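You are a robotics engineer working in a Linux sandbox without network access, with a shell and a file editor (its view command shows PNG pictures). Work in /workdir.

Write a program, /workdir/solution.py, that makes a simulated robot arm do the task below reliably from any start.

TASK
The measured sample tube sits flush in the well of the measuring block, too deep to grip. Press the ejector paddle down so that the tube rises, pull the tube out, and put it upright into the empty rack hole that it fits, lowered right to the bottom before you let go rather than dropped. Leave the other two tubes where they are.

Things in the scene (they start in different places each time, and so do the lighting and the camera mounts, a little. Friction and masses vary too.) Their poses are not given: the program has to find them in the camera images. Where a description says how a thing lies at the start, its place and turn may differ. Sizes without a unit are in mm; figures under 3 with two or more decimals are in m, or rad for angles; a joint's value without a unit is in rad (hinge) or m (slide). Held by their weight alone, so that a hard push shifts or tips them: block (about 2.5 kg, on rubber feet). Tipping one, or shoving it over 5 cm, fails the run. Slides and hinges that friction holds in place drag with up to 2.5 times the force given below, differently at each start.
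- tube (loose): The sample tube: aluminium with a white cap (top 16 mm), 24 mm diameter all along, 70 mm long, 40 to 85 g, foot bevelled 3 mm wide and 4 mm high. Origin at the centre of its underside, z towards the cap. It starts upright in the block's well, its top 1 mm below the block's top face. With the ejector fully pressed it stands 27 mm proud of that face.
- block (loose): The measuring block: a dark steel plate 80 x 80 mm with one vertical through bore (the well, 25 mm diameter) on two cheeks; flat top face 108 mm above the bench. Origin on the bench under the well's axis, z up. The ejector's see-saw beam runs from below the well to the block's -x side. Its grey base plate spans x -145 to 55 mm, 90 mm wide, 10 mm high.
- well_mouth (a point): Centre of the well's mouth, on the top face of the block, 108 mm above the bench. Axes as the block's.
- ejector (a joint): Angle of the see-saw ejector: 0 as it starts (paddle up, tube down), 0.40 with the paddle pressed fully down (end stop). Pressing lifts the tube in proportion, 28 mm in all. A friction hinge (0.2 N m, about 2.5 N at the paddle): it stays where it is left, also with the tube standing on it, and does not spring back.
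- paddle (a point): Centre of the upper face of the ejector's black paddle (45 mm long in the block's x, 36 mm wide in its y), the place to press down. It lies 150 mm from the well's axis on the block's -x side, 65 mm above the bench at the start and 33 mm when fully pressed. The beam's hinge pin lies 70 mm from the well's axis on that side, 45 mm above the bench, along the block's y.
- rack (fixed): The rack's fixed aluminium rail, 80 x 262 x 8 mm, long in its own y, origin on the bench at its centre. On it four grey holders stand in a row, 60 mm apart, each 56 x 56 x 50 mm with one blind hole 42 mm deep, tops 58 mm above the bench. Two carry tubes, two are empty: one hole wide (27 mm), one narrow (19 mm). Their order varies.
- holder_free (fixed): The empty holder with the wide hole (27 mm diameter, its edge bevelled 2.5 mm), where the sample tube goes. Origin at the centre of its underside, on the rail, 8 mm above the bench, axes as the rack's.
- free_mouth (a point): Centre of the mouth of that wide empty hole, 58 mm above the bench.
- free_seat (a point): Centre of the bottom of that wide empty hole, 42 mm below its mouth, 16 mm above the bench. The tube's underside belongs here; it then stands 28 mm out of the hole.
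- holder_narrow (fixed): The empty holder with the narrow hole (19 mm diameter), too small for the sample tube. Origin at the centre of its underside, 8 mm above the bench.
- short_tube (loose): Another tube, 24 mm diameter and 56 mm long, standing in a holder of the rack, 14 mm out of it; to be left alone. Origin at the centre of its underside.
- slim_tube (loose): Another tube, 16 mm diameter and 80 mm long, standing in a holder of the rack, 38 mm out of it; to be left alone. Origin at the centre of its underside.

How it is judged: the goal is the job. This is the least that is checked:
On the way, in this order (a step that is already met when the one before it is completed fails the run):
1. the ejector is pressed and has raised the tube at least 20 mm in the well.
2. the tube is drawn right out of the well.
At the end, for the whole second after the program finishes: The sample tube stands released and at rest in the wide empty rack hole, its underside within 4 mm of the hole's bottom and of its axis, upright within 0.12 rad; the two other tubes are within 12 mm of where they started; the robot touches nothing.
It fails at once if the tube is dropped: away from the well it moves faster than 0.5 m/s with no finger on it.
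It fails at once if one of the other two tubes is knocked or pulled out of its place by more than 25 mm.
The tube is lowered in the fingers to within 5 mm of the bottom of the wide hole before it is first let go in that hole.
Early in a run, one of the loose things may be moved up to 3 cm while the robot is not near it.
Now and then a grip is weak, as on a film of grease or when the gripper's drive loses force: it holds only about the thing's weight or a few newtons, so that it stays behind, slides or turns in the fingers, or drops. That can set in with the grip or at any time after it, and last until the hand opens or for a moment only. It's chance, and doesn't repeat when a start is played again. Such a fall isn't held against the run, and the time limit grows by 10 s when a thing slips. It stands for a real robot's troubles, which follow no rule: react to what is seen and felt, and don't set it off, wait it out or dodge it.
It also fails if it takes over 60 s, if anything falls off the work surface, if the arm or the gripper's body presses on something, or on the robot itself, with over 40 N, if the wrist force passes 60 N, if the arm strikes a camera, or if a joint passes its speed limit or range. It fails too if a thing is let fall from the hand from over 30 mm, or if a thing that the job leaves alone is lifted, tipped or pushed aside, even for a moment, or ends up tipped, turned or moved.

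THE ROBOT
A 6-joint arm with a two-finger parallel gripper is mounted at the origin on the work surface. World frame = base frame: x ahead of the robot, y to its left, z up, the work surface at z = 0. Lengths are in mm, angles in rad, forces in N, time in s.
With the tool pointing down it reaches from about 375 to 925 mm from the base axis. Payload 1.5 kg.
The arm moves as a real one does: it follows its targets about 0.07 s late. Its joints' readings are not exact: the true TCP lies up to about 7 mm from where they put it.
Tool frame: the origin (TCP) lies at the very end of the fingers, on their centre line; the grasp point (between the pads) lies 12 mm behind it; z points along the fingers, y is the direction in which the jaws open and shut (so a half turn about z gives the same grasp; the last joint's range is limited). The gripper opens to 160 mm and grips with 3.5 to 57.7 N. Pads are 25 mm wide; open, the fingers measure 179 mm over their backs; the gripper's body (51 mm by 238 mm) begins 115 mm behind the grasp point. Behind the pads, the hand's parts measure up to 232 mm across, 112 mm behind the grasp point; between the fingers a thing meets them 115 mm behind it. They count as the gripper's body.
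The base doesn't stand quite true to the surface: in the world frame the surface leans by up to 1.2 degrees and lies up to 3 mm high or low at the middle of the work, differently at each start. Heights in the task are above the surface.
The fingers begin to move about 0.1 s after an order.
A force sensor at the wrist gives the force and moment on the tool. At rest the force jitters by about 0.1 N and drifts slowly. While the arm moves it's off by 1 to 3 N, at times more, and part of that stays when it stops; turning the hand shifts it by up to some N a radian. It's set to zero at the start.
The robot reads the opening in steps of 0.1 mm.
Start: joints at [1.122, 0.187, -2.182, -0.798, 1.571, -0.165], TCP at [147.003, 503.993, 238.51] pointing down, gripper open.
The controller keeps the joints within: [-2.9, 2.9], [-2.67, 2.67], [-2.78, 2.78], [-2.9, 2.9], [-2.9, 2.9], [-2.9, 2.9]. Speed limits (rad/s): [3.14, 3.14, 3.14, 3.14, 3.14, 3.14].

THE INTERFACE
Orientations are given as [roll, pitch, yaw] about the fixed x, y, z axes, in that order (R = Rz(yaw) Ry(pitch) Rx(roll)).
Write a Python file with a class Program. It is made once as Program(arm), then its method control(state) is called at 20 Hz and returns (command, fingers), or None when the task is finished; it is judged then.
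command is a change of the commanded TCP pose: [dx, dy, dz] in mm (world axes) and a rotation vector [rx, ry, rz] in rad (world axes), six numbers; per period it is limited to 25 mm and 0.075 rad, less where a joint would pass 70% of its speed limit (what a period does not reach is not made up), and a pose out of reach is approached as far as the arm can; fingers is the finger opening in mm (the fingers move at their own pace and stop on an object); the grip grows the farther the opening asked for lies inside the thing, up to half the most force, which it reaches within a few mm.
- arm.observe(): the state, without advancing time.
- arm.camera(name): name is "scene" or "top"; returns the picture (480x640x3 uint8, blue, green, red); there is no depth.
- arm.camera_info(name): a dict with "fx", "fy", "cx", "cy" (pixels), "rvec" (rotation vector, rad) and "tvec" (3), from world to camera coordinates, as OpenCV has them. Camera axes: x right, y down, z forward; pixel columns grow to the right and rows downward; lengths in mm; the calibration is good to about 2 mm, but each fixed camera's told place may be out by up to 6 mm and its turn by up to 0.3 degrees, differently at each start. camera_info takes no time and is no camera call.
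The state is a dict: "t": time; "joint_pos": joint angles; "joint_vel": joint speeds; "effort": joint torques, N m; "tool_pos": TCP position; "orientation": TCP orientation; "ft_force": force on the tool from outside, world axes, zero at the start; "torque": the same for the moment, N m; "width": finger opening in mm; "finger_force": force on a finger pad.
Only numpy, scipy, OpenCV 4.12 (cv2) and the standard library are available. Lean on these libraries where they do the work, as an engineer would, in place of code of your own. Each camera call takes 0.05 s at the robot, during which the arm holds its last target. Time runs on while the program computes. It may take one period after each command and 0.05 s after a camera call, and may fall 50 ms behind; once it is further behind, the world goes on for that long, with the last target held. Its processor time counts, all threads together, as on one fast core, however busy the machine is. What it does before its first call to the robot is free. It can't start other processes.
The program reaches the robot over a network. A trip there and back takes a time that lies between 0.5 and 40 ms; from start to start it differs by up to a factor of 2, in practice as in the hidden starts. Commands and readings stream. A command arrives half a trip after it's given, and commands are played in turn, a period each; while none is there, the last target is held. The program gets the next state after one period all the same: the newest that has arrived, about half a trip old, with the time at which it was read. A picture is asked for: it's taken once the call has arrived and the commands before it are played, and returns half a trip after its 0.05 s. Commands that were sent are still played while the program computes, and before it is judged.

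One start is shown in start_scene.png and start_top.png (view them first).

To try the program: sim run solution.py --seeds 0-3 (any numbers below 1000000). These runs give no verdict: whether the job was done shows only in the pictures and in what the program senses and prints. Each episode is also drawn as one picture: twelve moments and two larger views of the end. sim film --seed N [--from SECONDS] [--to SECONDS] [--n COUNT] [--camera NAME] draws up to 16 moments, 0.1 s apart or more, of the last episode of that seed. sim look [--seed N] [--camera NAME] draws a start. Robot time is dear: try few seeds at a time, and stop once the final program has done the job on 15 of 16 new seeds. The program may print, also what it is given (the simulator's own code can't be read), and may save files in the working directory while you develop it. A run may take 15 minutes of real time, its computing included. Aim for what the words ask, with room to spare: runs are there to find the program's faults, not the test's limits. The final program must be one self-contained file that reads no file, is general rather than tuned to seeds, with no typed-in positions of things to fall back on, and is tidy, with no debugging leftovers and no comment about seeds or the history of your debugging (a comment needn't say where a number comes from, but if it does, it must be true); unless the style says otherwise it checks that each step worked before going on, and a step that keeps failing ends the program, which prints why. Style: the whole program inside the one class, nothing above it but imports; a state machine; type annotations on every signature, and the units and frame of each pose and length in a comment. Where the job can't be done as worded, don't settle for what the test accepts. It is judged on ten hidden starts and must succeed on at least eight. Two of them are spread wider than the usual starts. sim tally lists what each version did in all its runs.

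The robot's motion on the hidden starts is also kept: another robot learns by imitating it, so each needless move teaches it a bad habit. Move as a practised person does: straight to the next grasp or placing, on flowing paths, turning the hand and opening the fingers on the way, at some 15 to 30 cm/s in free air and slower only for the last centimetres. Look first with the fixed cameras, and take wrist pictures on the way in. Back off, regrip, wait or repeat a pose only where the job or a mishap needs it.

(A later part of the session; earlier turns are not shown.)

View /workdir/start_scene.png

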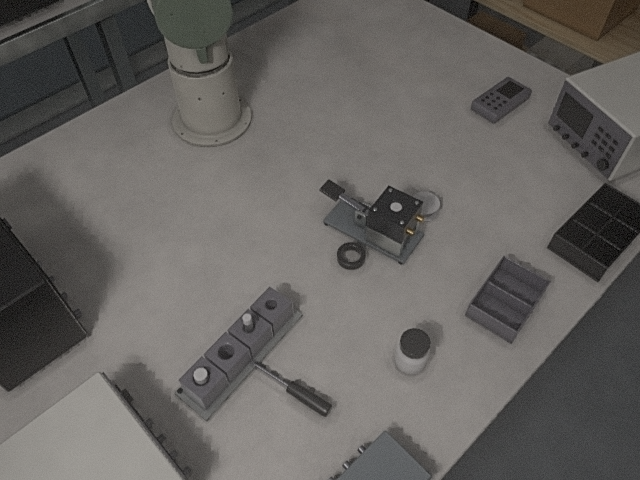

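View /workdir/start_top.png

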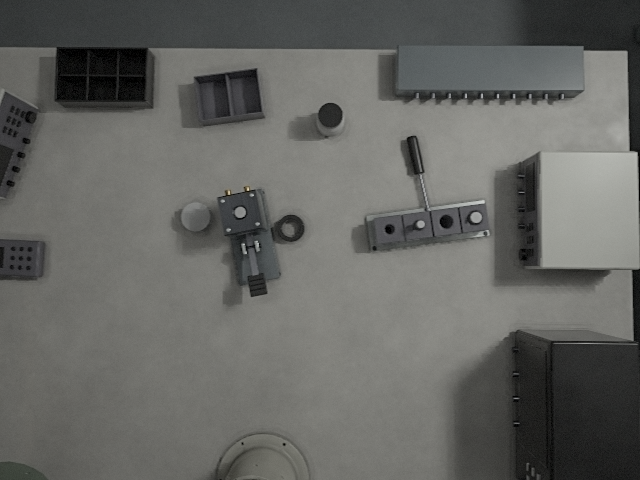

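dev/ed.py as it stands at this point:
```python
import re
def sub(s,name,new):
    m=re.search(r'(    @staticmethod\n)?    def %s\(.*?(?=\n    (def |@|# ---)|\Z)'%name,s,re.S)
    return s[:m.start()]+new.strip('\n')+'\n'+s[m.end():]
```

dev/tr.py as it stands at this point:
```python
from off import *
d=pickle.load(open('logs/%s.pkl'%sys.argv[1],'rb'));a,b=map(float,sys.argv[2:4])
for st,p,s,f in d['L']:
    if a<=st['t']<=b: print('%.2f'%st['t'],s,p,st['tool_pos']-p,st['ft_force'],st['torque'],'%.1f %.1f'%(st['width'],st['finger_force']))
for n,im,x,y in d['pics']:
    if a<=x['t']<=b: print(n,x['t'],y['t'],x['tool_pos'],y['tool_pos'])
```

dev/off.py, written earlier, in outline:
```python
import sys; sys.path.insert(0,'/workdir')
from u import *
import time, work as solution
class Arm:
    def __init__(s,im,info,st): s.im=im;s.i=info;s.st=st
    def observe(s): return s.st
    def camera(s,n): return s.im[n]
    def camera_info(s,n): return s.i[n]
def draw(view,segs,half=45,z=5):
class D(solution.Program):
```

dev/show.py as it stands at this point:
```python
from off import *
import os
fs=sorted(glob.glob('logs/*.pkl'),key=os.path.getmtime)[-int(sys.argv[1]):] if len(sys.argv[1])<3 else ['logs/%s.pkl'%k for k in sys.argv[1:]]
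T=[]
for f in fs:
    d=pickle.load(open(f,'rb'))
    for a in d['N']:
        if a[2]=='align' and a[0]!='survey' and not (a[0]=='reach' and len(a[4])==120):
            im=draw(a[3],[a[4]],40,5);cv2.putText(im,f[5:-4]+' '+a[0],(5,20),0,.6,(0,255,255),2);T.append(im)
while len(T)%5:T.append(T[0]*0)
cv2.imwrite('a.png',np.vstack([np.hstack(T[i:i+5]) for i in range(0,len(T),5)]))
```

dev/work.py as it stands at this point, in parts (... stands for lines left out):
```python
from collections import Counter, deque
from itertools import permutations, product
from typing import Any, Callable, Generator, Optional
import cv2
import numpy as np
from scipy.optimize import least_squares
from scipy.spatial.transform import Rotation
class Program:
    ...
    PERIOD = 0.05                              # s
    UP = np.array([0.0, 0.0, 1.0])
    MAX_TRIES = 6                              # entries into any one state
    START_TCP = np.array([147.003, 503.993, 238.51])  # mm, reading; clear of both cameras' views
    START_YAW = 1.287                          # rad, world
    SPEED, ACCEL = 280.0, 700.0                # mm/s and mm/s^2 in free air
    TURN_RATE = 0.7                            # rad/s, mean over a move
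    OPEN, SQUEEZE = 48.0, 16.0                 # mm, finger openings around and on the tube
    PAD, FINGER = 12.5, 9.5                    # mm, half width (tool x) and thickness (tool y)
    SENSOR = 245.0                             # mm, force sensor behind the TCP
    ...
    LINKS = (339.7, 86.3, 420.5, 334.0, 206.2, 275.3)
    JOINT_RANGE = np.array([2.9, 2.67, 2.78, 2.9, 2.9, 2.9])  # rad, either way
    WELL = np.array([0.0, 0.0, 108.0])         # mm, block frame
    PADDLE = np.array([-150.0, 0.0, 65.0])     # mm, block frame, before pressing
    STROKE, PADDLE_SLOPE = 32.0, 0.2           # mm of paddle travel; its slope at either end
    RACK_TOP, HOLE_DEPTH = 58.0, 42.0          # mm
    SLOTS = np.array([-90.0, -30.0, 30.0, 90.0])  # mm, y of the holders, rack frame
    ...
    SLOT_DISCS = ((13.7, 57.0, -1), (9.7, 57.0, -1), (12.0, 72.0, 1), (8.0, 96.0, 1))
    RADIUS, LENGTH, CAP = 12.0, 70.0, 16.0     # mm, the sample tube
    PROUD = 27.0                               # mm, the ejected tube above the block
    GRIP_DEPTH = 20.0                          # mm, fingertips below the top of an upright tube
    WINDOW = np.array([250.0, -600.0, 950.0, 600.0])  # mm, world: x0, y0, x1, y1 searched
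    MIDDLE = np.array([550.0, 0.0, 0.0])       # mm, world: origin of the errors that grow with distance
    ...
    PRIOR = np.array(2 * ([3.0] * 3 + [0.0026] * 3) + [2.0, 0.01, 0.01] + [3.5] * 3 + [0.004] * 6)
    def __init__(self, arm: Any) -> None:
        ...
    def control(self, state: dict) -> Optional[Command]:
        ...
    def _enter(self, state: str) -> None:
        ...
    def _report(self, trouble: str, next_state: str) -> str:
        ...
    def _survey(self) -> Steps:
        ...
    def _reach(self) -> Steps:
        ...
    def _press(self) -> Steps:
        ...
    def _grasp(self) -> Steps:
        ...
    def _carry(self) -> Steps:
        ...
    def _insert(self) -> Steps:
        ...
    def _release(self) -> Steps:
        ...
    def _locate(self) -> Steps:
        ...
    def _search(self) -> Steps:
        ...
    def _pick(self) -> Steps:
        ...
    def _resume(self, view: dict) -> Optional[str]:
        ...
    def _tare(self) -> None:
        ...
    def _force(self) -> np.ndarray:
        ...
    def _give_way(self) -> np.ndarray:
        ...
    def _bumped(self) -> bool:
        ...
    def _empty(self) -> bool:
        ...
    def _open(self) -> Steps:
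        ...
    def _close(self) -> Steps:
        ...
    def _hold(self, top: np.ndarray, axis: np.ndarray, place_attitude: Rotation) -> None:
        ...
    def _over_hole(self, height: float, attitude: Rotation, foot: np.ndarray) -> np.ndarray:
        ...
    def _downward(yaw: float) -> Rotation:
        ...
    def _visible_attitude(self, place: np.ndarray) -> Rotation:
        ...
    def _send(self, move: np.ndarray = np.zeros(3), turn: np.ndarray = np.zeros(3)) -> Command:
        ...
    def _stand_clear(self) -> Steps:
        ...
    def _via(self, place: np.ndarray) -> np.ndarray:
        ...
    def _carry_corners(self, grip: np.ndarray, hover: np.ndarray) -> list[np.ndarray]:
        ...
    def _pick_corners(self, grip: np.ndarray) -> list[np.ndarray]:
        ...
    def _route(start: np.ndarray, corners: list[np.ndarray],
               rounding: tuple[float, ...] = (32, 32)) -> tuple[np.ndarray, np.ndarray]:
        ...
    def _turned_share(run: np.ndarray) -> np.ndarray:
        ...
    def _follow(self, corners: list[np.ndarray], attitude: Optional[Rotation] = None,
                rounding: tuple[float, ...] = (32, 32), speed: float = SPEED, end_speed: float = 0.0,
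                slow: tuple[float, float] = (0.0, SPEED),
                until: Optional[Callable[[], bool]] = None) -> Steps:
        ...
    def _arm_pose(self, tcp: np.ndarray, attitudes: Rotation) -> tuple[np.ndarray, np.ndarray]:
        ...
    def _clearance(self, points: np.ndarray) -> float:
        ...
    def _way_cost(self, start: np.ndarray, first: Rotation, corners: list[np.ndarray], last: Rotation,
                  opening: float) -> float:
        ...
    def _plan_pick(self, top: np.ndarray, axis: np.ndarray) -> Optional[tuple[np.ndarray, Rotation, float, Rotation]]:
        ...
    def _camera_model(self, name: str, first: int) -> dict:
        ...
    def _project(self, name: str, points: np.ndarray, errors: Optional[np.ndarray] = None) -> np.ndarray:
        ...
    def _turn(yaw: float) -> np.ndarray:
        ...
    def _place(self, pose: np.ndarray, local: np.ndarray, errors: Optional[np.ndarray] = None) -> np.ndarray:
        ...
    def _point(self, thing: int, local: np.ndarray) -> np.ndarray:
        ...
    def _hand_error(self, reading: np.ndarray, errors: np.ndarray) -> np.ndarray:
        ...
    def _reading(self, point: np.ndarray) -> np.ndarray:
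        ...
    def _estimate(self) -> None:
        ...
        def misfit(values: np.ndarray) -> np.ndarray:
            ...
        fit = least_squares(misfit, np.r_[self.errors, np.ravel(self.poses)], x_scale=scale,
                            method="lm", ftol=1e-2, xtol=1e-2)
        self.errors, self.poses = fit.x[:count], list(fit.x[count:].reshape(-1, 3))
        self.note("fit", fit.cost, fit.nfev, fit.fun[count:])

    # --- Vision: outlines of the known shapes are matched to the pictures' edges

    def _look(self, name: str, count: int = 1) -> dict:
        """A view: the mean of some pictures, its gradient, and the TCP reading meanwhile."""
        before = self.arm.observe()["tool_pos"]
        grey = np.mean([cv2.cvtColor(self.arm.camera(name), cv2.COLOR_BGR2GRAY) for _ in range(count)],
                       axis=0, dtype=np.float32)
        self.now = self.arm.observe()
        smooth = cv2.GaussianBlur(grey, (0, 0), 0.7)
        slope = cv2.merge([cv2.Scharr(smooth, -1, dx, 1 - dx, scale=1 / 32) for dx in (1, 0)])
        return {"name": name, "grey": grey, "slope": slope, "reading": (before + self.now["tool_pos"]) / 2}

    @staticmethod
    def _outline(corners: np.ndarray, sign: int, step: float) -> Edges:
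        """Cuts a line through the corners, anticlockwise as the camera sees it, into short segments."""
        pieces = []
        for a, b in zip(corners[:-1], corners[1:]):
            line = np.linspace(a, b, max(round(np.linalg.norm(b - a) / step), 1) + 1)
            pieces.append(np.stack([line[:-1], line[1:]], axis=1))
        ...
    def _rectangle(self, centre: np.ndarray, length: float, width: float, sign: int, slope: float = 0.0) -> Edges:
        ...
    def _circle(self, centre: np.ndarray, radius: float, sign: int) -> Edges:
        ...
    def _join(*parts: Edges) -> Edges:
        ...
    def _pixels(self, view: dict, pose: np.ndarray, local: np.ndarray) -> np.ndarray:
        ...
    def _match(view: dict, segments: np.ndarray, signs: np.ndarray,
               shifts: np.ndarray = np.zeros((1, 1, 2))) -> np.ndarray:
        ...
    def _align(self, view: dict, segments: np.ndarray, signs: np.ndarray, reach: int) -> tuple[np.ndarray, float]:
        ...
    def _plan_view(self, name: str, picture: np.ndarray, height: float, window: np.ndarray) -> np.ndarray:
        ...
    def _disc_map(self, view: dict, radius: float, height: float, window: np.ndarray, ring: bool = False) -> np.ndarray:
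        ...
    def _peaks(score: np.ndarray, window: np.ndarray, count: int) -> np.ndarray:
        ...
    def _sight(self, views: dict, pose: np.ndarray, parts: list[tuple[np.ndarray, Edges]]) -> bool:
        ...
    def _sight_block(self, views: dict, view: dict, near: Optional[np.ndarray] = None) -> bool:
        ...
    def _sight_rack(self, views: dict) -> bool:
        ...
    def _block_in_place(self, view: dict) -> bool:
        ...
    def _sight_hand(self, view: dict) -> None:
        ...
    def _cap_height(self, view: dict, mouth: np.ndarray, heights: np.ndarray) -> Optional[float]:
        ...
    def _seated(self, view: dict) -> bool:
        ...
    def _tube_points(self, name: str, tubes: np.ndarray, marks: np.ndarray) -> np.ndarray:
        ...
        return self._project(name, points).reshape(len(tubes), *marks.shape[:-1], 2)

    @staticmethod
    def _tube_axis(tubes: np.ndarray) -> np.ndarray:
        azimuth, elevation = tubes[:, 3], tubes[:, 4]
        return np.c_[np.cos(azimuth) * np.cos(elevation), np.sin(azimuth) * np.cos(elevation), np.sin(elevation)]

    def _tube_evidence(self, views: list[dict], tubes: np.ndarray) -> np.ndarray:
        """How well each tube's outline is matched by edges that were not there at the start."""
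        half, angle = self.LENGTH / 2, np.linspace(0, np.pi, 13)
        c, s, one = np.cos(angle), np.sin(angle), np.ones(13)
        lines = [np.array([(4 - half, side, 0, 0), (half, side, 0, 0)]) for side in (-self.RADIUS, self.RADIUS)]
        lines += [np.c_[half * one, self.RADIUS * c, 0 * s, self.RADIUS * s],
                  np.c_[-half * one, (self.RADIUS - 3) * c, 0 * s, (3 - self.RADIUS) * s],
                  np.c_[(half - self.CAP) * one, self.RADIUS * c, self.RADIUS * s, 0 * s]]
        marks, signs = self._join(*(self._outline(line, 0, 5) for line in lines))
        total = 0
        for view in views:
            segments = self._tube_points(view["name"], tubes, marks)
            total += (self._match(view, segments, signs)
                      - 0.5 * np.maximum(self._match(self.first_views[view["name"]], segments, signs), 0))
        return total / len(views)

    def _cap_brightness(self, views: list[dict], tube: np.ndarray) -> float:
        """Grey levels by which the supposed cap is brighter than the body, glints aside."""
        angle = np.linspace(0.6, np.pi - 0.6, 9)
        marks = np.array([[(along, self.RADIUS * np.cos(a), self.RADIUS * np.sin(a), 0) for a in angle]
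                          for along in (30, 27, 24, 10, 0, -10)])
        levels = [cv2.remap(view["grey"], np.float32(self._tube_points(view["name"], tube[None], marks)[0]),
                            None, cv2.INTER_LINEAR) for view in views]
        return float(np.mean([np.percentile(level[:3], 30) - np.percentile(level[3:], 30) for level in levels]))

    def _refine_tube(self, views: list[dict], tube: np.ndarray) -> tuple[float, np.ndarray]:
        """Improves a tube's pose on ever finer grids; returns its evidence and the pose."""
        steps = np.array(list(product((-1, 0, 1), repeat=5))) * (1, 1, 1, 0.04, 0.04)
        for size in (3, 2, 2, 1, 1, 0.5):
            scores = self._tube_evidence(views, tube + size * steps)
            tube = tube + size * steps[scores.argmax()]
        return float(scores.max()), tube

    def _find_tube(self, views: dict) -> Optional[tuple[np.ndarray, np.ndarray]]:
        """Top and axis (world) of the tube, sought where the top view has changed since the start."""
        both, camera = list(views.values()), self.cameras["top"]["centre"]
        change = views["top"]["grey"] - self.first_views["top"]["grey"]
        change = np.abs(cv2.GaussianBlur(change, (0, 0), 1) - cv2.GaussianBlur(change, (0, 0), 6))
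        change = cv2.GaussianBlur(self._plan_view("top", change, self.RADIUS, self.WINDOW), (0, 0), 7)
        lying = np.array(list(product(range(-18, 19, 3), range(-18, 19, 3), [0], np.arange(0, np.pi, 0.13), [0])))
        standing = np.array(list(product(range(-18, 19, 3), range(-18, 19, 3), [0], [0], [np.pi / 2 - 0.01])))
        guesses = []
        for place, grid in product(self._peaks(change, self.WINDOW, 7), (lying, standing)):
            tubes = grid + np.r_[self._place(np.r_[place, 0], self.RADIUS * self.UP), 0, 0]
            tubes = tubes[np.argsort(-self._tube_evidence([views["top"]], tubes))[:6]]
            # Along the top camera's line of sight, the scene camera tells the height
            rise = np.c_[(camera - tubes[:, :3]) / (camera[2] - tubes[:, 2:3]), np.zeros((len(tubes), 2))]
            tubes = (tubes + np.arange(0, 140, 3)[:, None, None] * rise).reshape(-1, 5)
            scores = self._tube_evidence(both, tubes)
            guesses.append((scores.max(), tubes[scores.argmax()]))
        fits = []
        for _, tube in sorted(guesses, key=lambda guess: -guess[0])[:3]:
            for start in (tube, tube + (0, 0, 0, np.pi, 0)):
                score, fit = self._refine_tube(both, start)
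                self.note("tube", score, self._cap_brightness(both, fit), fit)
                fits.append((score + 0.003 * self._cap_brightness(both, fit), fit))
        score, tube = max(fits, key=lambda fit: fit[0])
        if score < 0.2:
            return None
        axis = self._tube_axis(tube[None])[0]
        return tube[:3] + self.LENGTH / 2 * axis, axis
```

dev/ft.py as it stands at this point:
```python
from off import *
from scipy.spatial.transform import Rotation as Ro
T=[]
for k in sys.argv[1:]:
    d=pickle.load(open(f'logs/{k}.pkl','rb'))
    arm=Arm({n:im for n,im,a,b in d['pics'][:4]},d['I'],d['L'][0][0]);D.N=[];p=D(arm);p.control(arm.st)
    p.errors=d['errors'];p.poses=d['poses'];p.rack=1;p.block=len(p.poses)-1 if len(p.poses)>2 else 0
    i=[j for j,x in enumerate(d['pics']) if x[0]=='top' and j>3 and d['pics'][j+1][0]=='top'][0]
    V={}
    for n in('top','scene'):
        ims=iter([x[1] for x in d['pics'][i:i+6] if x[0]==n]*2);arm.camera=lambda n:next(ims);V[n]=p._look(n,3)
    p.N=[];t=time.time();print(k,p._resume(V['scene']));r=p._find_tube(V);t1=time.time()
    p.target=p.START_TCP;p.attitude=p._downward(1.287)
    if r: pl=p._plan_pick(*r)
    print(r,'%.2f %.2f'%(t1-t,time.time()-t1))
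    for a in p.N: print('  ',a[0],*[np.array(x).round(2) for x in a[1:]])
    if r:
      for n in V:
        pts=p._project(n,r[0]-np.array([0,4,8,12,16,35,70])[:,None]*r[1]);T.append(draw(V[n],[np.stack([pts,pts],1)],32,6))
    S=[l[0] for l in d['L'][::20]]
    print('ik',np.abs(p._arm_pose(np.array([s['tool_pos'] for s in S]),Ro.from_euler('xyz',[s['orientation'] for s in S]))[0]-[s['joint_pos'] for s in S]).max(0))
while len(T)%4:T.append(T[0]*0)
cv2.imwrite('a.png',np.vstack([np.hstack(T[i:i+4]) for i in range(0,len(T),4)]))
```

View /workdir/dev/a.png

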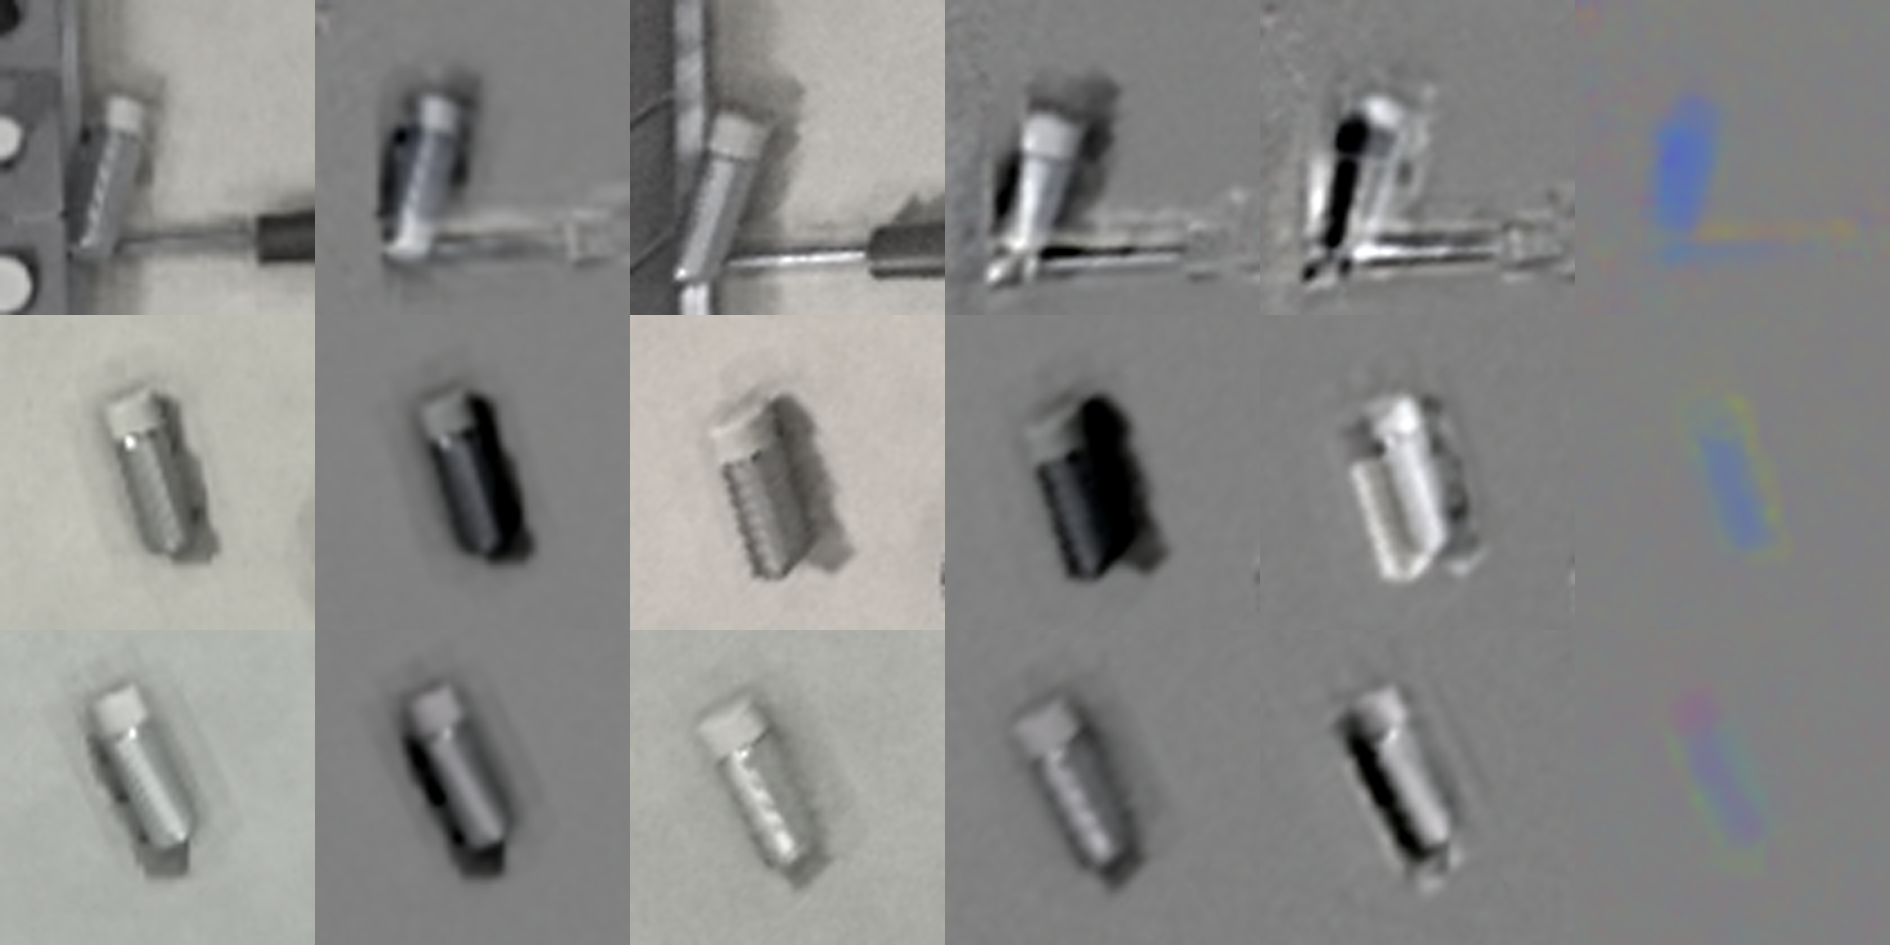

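```bash
cd /workdir/dev; python3 - <<'E'
from ed import sub
s=open('work.py').read()
s=sub(s,'_look','''
    def _look(self, name: str, count: int = 1) -> dict:
        """A view: the mean of some pictures, its gradient, and the TCP reading meanwhile."""
        before = self.arm.observe()["tool_pos"]
        colour = np.mean([self.arm.camera(name) for _ in range(count)], axis=0, dtype=np.float32)
        self.now = self.arm.observe()
        grey = cv2.cvtColor(colour, cv2.COLOR_BGR2GRAY)
        smooth = cv2.GaussianBlur(grey, (0, 0), 0.7)
        slope = cv2.merge([cv2.Scharr(smooth, -1, dx, 1 - dx, scale=1 / 32) for dx in (1, 0)])
        return {"name": name, "colour": colour, "grey": grey, "slope": slope,
                "reading": (before + self.now["tool_pos"]) / 2}
''')
s=sub(s,'_tube_evidence','''
    def _mark_changes(self, view: dict) -> None:
        """Adds to a view how much its hue (0 to 1; shadows leave it alone) has changed since the start."""
        now, first = (np.log(cv2.GaussianBlur(v["colour"], (0, 0), 1.2) + 20)
                      for v in (view, self.first_views[view["name"]]))
        shift = now - first
        shift -= shift.mean(axis=2, keepdims=True)
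        shift -= cv2.blur(shift, (61, 61))
        size = np.sum(shift ** 2, axis=2)
        view["change"] = size / (size + 0.015 ** 2)
        ejector = np.array(list(product((-178, -40), (-24, 24), (25, 70))), float)  # block frame; it has moved
        hull = cv2.convexHull(np.int32(self._pixels(view, self.poses[self.block], ejector)))
        cv2.fillConvexPoly(view["change"], hull, 0)
        cv2.fillConvexPoly(view["slope"], hull, (0, 0))

    def _tube_evidence(self, views: list[dict], tubes: np.ndarray) -> np.ndarray:
        """How well each tube explains new edges and the change of hue, less a charge for odd poses."""
        half, seam, r = self.LENGTH / 2, self.LENGTH / 2 - self.CAP, self.RADIUS
        angle = np.linspace(0, np.pi, 9)
        c, s, zero = np.cos(angle), np.sin(angle), np.zeros(9)
        cap = np.vstack([np.c_[zero + half, r * c, zero, r * s], np.c_[zero + seam, -r * c, r * s, zero],
                         (half, r, 0, 0)])
        body = np.vstack([(seam, r, 0, 0), (4 - half, r, 0, 0), np.c_[zero - half, (r - 3) * c, zero, (3 - r) * s][1:-1],
                          (4 - half, -r, 0, 0), (seam, -r, 0, 0)])
        marks, signs = self._join(self._outline(cap, 1, 4), self._outline(body, 0, 6))
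        inside = np.array([(along, side, 0, 0) for along in range(-28, 20, 9) for side in (-6, 6)])
        outside = inside * (1, 3.2, 0, 0)
        total = np.zeros(len(tubes))
        for view in views:
            name = view["name"]
            segments = self._tube_points(name, tubes, marks)
            total += self._match(view, segments, signs)
            total -= 0.5 * np.maximum(self._match(self.first_views[name], segments, signs), 0)
            for weight, spots in ((0.4, inside), (-0.3, outside)):
                pixels = np.float32(self._tube_points(name, tubes, spots))
                total += weight * cv2.remap(view["change"], pixels, None, cv2.INTER_LINEAR).mean(axis=1)
        level, slopes = self.errors[12], self.errors[13:15]
        sine, cosine = np.abs(np.sin(tubes[:, 4])), np.abs(np.cos(tubes[:, 4]))
        gap = tubes[:, 2] - half * sine - r * cosine - level - (tubes[:, :2] - self.MIDDLE[:2]) @ slopes
        odd = np.where(gap < 0, -0.03 * gap, np.minimum(0.01 * gap, 0.06)) + np.minimum(0.4 * sine * cosine, 0.06)
        return total / len(views) - odd
''')
s=sub(s,'_cap_brightness','@@').replace('@@\n\n','')
s=sub(s,'_find_tube','''
    def _find_tube(self, views: dict) -> Optional[tuple[np.ndarray, np.ndarray]]:
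        """Top and axis (world) of the tube, sought where the top view has changed since the start."""
        both, camera = list(views.values()), self.cameras["top"]["centre"]
        for view in both:
            self._mark_changes(view)
        change = cv2.GaussianBlur(self._plan_view("top", views["top"]["change"], self.RADIUS, self.WINDOW), (0, 0), 6)
        near = range(-18, 19, 3)
        lying = np.array(list(product(near, near, [0], np.arange(0, 2 * np.pi, 0.15), [0])))
        standing = np.array(list(product(near, near, [self.LENGTH / 2 - self.RADIUS], [0], [np.pi / 2 - 0.01])))
        guesses = []
        for place, grid in product(self._peaks(change, self.WINDOW, 5), (lying, standing)):
            tubes = grid + np.r_[self._place(np.r_[place, 0], self.RADIUS * self.UP), 0, 0]
            tubes = tubes[np.argsort(-self._tube_evidence([views["top"]], tubes))[:20]]
            # Along the top camera's line of sight, the scene camera tells the height
            rise = np.c_[(camera - tubes[:, :3]) / (camera[2] - tubes[:, 2:3]), np.zeros((len(tubes), 2))]
            tubes = (tubes + np.arange(0, 115, 3)[:, None, None] * rise).reshape(-1, 5)
            scores = self._tube_evidence(both, tubes)
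            guesses.append((scores.max(), tubes[scores.argmax()]))
        guesses.sort(key=lambda guess: -guess[0])
        fits = [self._refine_tube(both, tube + (0, 0, 0, turn, 0)) for _, tube in guesses[:3] for turn in (0, np.pi)]
        for f in fits: self.note("tube", *f)
        score, tube = max(fits, key=lambda fit: fit[0])
        if score < 0.25:
            return None
        axis = self._tube_axis(tube[None])[0]
        return tube[:3] + self.LENGTH / 2 * axis, axis
''')
open('work.py','w').write(s)
E
OMP_NUM_THREADS=1 python3 ft.py 43852 26928 18969
```

View /workdir/dev/a.png

```text
43852 None
(array([ 575.24, -254.47,   12.26]), array([ 0.18, -0.98,  0.  ])) 1.22 0.14
   cap 43.0 -0.01
   cap 29.0 0.1
   tube 0.38 [ 569.06 -220.02   12.26    4.89    0.  ]
   tube 0.34 [ 571.06 -223.52   12.26    7.99    0.  ]
   tube 0.31 [ 572.06 -238.02   35.26    0.3     1.56]
   tube 0.3 [ 572.06 -238.02   35.26    2.96    1.58]
   tube 0.18 [847.42 446.59  42.1    5.98   0.  ]
   tube 0.14 [838.42 450.09  43.6    9.24   0.  ]
   plan 8.79 34.0 [-0.12  0.69 -0.72] 7.33 [-0.23 -0.68 -0.7 ]
ik [0. 0. 0. 0. 0. 0.]
26928 None
None 1.16 0.00
   cap 43.0 -0.06
   cap 24.0 0.1
   tube 0.24 [670.04 183.44  98.53   4.83   0.  ]
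   tube 0.2 [672.54 173.94 102.53   8.43   0.  ]
   tube 0.22 [671.68 179.79 109.53  -0.04   1.56]
   tube 0.22 [671.68 179.79 109.03   3.4    1.58]
   tube 0.17 [836.41 370.12   9.36   1.43   0.  ]
   tube 0.15 [837.91 374.12   9.36   4.61   0.  ]
ik [0. 0. 0. 0. 0. 0.]
18969 None
(array([680.84, 278.25,  85.65]), array([0.02, 1.  , 0.  ])) 1.14 0.10
   cap 34.0 -0.03
   cap 23.0 0.11
   tube 0.3 [680.12 243.68  84.86   1.54   0.  ]
   tube 0.24 [679.62 250.18  81.86   4.66   0.  ]
   tube 0.3 [680.06 236.26  83.15   4.67   0.  ]
   tube 0.31 [680.06 243.26  85.65   7.83   0.  ]
   tube 0.27 [686.09 224.02  65.15  -0.02   1.56]
   tube 0.27 [686.09 224.52  64.15   3.2    1.58]
   plan 24.26 48.0 [-0.02 -0.7  -0.72] 17.61 [ 0.02  0.72 -0.7 ]
ik [0. 0. 0. 0. 0. 0.]
```

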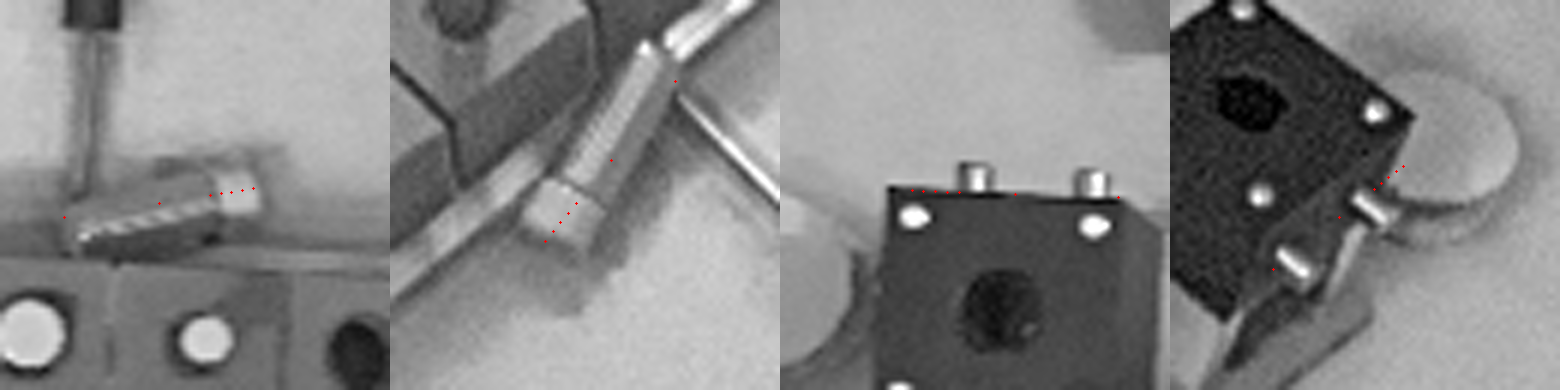

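```bash
cd /workdir/dev; sed -i 's/^    if r:$/    cv2.imwrite(f"c{k}.png",np.hstack([V[n]["change"]*255 for n in V]))\n    if r:/' ft.py; python3 ft.py 43852 26928 18969 >/dev/null; python3 -c "
import cv2,numpy as np
cv2.imwrite('a.png',np.vstack([cv2.imread(f'c{k}.png') for k in (43852,26928,18969)]))"
```

View /workdir/dev/a.png

```text
[ WARN:0@1.861] global loadsave.cpp:1063 imwrite_ Unsupported depth image for selected encoder is fallbacked to CV_8U.
```

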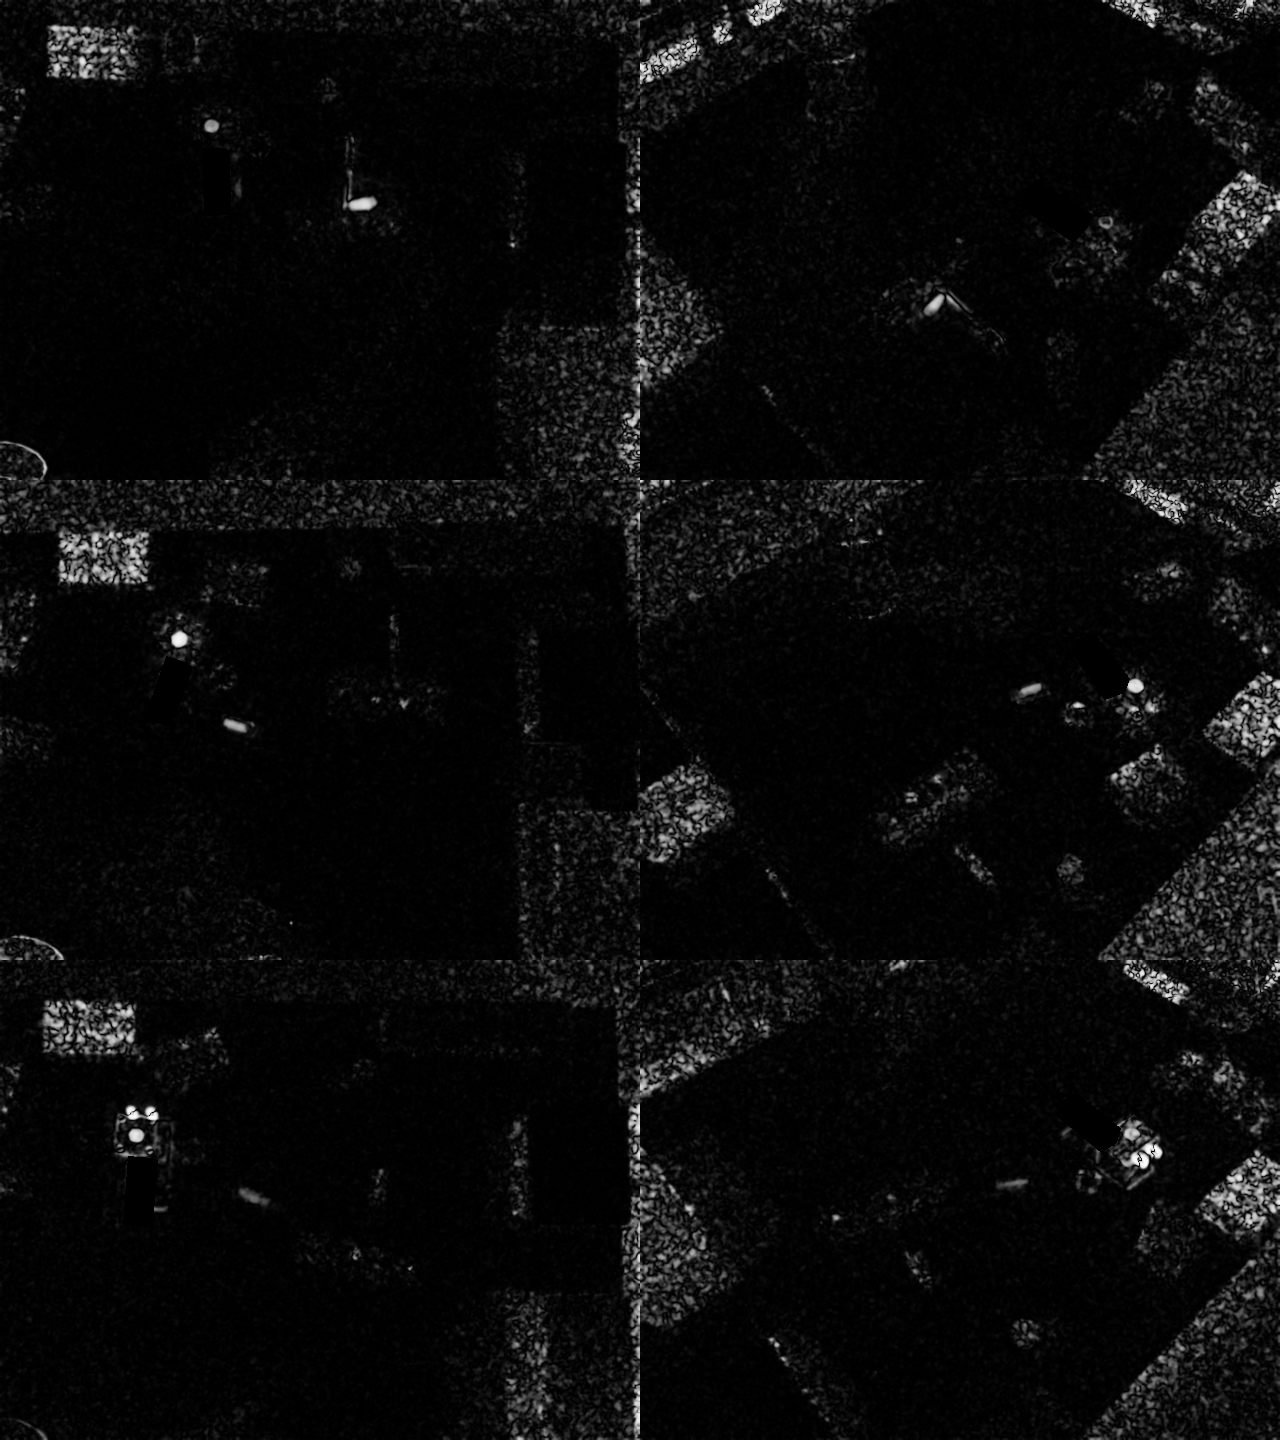

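```bash
cd /workdir/dev; python3 - <<'E'
s=open('work.py').read()
s=s.replace('''        size = np.sum(shift ** 2, axis=2)
        view["change"] = size / (size + 0.015 ** 2)
''','''        size = np.sum(shift ** 2, axis=2)
        noise = 1.5 / np.exp(np.minimum(now, first).mean(axis=2) - np.log(140)) ** 2 / 150
        view["change"] = size / (size + noise ** 2)
''').replace("noise = 1.5 / np.exp(np.minimum(now, first).mean(axis=2) - np.log(140)) ** 2 / 150","noise = 0.01 * (130 / np.exp(np.minimum(now, first).mean(axis=2))) ** 2")
open('work.py','w').write(s)
E
OMP_NUM_THREADS=1 python3 ft.py 43852 26928 18969; cp a.png b.png; python3 tr.py 18969 2.7 7.2 | awk 'NR%2' ; python3 - <<'E'
from off import *
d=pickle.load(open('logs/18969.pkl','rb'))
arm=Arm({n:im for n,im,a,b in d['pics'][:4]},d['I'],d['L'][0][0]);p=D(arm);p.errors=d['errors']
for n,im,a,b in d['pics']:
    arm.im[n]=im;v=p._look(n);print(n,a['t'],p._align(v,p._pixels(v,d['poses'][0],p.plate_edges[0]),p.plate_edges[1],4))
E
python3 show.py 18969 26928 51533 38497 62254
```

View /workdir/dev/b.png

View /workdir/dev/a.png

```text
43852 None
(array([ 577.15, -255.38,   12.25]), array([ 0.3 , -0.95,  0.  ])) 1.18 0.14
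   cap 43.0 -0.01
   cap 29.0 0.1
   tube 0.35 [ 566.56 -222.02   12.25    5.02    0.  ]
   tube 0.32 [ 564.06 -221.52   12.75    8.22    0.  ]
   tube 0.31 [ 572.06 -238.02   35.75    0.38    1.54]
   tube 0.31 [ 572.56 -238.02   35.75    3.32    1.6 ]
   tube 0.22 [ 590.56 -199.02   12.07    3.29    0.  ]
   tube 0.13 [ 590.56 -200.52   12.57    6.77    0.  ]
   plan 8.83 34.0 [-0.21  0.66 -0.72] 7.41 [-0.31 -0.65 -0.7 ]
ik [0. 0. 0. 0. 0. 0.]
26928 None
(array([483.16,  34.51,  10.93]), array([-0.28, -0.96,  0.  ])) 1.16 0.14
   cap 43.0 -0.06
   cap 24.0 0.1
   tube 0.44 [492.91  68.12  10.93   4.43   0.  ]
   tube 0.25 [488.91  65.12   9.93   7.65   0.  ]
   tube 0.24 [490.91  68.12  32.93   0.12   1.56]
   tube 0.24 [493.91  67.62  33.43   2.88   1.58]
   tube 0.19 [521.22  47.96  62.53   1.24   0.  ]
   tube 0.09 [522.22  51.46  65.03   4.38   0.  ]
   plan 1.67 48.0 [ 0.19  0.67 -0.72] 2.01 [-0.36 -0.62 -0.7 ]
ik [0. 0. 0. 0. 0. 0.]
18969 None
(array([502.14, -17.06,  11.02]), array([-0.51, -0.86,  0.  ])) 1.14 0.11
   cap 34.0 -0.03
   cap 23.0 0.11
   tube 0.44 [519.91  13.09  11.02   4.18   0.  ]
   tube 0.34 [521.91  11.59  11.02   7.26   0.  ]
   tube 0.27 [686.09 222.52  67.2   -0.18   1.56]
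   tube 0.27 [686.09 223.02  66.2    3.36   1.58]
   tube 0.25 [686.52 220.36 104.2    4.61   0.  ]
   tube 0.22 [687.52 226.36 107.7    7.79   0.  ]
   plan 2.27 48.0 [ 0.27  0.47 -0.84] 1.95 [-0.23 -0.81 -0.54]
ik [0. 0. 0. 0. 0. 0.]
2.73 reach [480.73 245.15 116.96] [-1.09 -1.8  -0.46] [-0.53 -0.2  -1.13] [-0.03  0.02  0.  ] 0.4 0.0
2.89 press [481.26 245.56 114.01] [ 0.06 -1.16  2.99] [-0.02 -0.19  0.28] [ 0.   -0.01  0.  ] 0.4 0.0
2.99 press [482.72 246.67 105.66] [-0.5  -1.3  10.59] [-0.38 -0.1   1.16] [0.   0.01 0.01] 0.4 0.0
3.09 press [484.54 248.06  92.76] [-0.88 -1.37 16.6 ] [ 0.14 -0.2   1.33] [-0.01  0.03  0.  ] 0.4 0.0
3.19 press [485.53 248.81  80.33] [-0.68 -0.95 15.43] [-0.4  -1.68  0.68] [-0.   -0.02  0.  ] 0.4 0.0
3.29 press [485.62 248.87  72.95] [-0.61 -0.49  8.28] [-0.09 -0.65 -1.01] [ 0.   -0.03 -0.  ] 0.4 0.0
3.39 press [485.62 248.87  67.95] [-1.09 -0.6   3.69] [-0.29 -0.22 -1.19] [-0.03  0.02 -0.  ] 0.4 0.0
3.49 press [485.62 248.87  62.95] [0.58 0.1  5.57] [-0.72  0.22  0.31] [-0.01 -0.02 -0.  ] 0.4 0.0
3.59 press [485.62 248.87  57.95] [1.14 0.33 6.64] [-0.45  0.12  0.06] [-0.02  0.    0.  ] 0.4 0.0
3.69 press [485.62 248.87  52.95] [1.09 0.47 6.87] [-1.98 -1.42  4.94] [-0.16  0.71  0.02] 0.4 2.0
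3.79 press [485.62 248.87  47.95] [0.3  0.51 6.27] [-4.24 -1.15  4.23] [-0.07  0.79  0.02] 0.4 2.0
3.89 press [485.62 248.87  42.95] [-0.23  0.46  5.77] [-3.82 -0.01  3.75] [-0.01  0.86  0.  ] 0.4 2.0
3.99 press [485.62 248.87  37.95] [-0.5   0.4   5.66] [-2.95  0.85  6.21] [-0.01  0.79 -0.02] 0.4 2.7
4.09 press [485.62 248.87  34.75] [-0.33  0.35  3.93] [-3.59  0.9   5.54] [-0.02  0.66 -0.01] 0.4 2.7
4.19 press [485.62 248.87  33.35] [-0.04  0.24  1.19] [-1.09  0.8   4.2 ] [0.14 0.13 0.01] 0.4 2.6
4.29 press [485.62 248.87  31.95] [0.17 0.28 1.64] [-2.85  0.16  6.76] [-0.06  0.57 -0.02] 0.4 3.7
4.39 grasp [485.72 248.87  34.75] [ 0.17  0.36 -1.58] [-7.8  -1.32 16.3 ] [-0.49  1.73 -0.07] 0.4 8.8
4.49 grasp [486.59 248.83  37.4 ] [-0.78  0.01 -3.22] [-0.14 -0.25  0.47] [-0.03 -0.03 -0.  ] 0.4 0.0
4.59 grasp [489.18 248.71  45.32] [ -4.2   -0.25 -10.08] [-0.66 -0.17 -0.88] [-0.01  0.   -0.01] 13.0 0.0
4.69 grasp [493.87 248.49  59.66] [ -7.56   0.02 -18.15] [-0.49  0.3  -0.61] [ 0.01  0.02 -0.  ] 32.3 0.0
4.79 grasp [500.59 248.17  80.22] [ -9.76   0.21 -25.21] [-0.03  0.07 -1.16] [-0.    0.01  0.  ] 45.8 0.0
4.89 grasp [508.99 247.78 104.89] [-11.96   0.22 -30.23] [-0.41  0.64 -0.91] [-0.01  0.01 -0.  ] 47.7 0.0
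4.99 grasp [521.24 247.2  128.48] [-15.66   0.61 -28.8 ] [-0.52 -0.27 -0.51] [-0.01  0.02 -0.01] 48.0 0.0
5.09 grasp [537.81 246.42 147.49] [-20.13   1.39 -22.03] [-2.29 -0.78  0.94] [-0.    0.06 -0.  ] 48.0 0.0
5.19 grasp [558.47 245.45 161.08] [-24.38   1.89 -14.56] [-2.84  1.28  0.39] [0.01 0.05 0.01] 48.0 0.0
5.29 grasp [581.84 244.36 168.87] [-27.9    2.11  -7.85] [-0.57 -0.05  1.  ] [-0.    0.03  0.01] 48.0 0.0
5.39 grasp [603.15 243.35 171.5 ] [-25.77   1.97  -1.14] [0.51 0.97 0.31] [ 0.01 -0.01  0.01] 48.0 0.0
5.49 grasp [618.66 242.63 171.45] [-18.96   1.26   1.76] [-0.4  -0.51  0.06] [-0.02 -0.1  -0.  ] 48.0 0.0
5.59 grasp [628.92 242.14 166.34] [-13.18   0.57   5.46] [ 0.47 -1.22 -0.57] [-0.03 -0.06  0.  ] 48.0 0.0
5.69 grasp [634.2  241.9  155.03] [-6.88  0.49 13.33] [ 0.49 -0.37 -0.21] [ 0.   -0.09  0.  ] 48.0 0.0
5.79 grasp [635.25 241.85 142.28] [-2.12  0.2  15.22] [1.46 0.68 1.04] [ 0.01 -0.08  0.  ] 48.0 0.0
5.89 grasp [635.25 241.85 132.18] [-1.52 -0.19 10.24] [ 1.36  0.   -0.31] [-0.01 -0.03  0.01] 48.0 0.0
5.99 grasp [635.25 241.85 123.48] [-1.99 -0.13  7.56] [-0.42 -0.55 -0.95] [-0.    0.02  0.01] 48.0 0.0
6.09 grasp [635.25 241.85 116.77] [-0.73  0.14  7.13] [-0.01 -0.85  1.61] [-0.01  0.    0.  ] 48.0 0.0
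6.19 grasp [635.25 241.85 114.02] [-0.44  0.19  3.17] [-0.56  0.24 -0.05] [ 0.   -0.02 -0.01] 48.0 0.0
6.29 grasp [635.25 241.85 113.68] [-0.9  -0.19 -0.65] [-0.96 -0.14 -0.61] [-0.01  0.01  0.01] 48.0 0.0
6.39 grasp [635.25 241.85 113.68] [-0.03  0.04 -0.06] [ 0.06 -0.44  0.3 ] [-0.   -0.    0.01] 48.0 0.0
6.49 grasp [635.16 241.82 113.68] [-0.11  0.01 -0.31] [-1.62 -0.62  1.74] [-0.16  0.58  0.01] 35.5 1.3
6.59 grasp [634.32 241.43 113.68] [-0.93 -0.76 -1.84] [-2.95 -1.75 -0.34] [-0.52  0.9   0.02] 22.9 28.9
6.69 carry [634.32 241.43 114.92] [-0.95 -0.79 -2.4 ] [-2.13 -1.95 -0.19] [-0.41  0.51  0.02] 22.9 28.9
6.79 carry [634.32 241.43 120.36] [-0.98 -0.77 -7.02] [-2.41 -1.49 -1.07] [-0.45  0.61  0.01] 22.9 28.9
6.89 carry [634.32 241.43 132.34] [ -1.11  -0.58 -14.74] [-0.3  -0.54 -1.99] [-0.27  0.06  0.  ] 22.9 28.9
6.99 carry [634.32 241.43 150.34] [ -0.98  -0.41 -21.58] [ 0.11  0.01 -1.73] [-0.24  0.07  0.  ] 22.9 28.9
7.09 carry [633.97 240.75 168.71] [ -0.28   0.51 -21.84] [ 0.44 -0.37 -0.84] [-0.24  0.36  0.02] 22.9 28.9
7.19 carry [631.25 235.62 181.85] [  3.8    6.35 -13.73] [-1.17  0.05  2.48] [ 0.03 -0.04 -0.  ] 22.9 28.9
top 0.0 (array([0.2, 0. ]), 0.60349304929014)
top 0.05 (array([0.2, 0. ]), 0.6026603933224671)
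scene 0.1083 (array([ 0.2, -0.4]), 0.615516919681255)
scene 0.1583 (array([ 0. , -0.4]), 0.608159503517855)
scene 2.7833 (array([ 0. , -0.4]), 0.6210071881134182)
top 11.2417 (array([-0.8, -1.4]), 0.3680579240251767)
top 11.2917 (array([-0.8, -1.4]), 0.36938209628074065)
scene 11.3417 (array([2. , 0.2]), 0.3623603375175351)
scene 11.4 (array([2. , 0.2]), 0.3594669589196217)
[ WARN:0@1.812] global loadsave.cpp:1063 imwrite_ Unsupported depth image for selected encoder is fallbacked to CV_8U.
```

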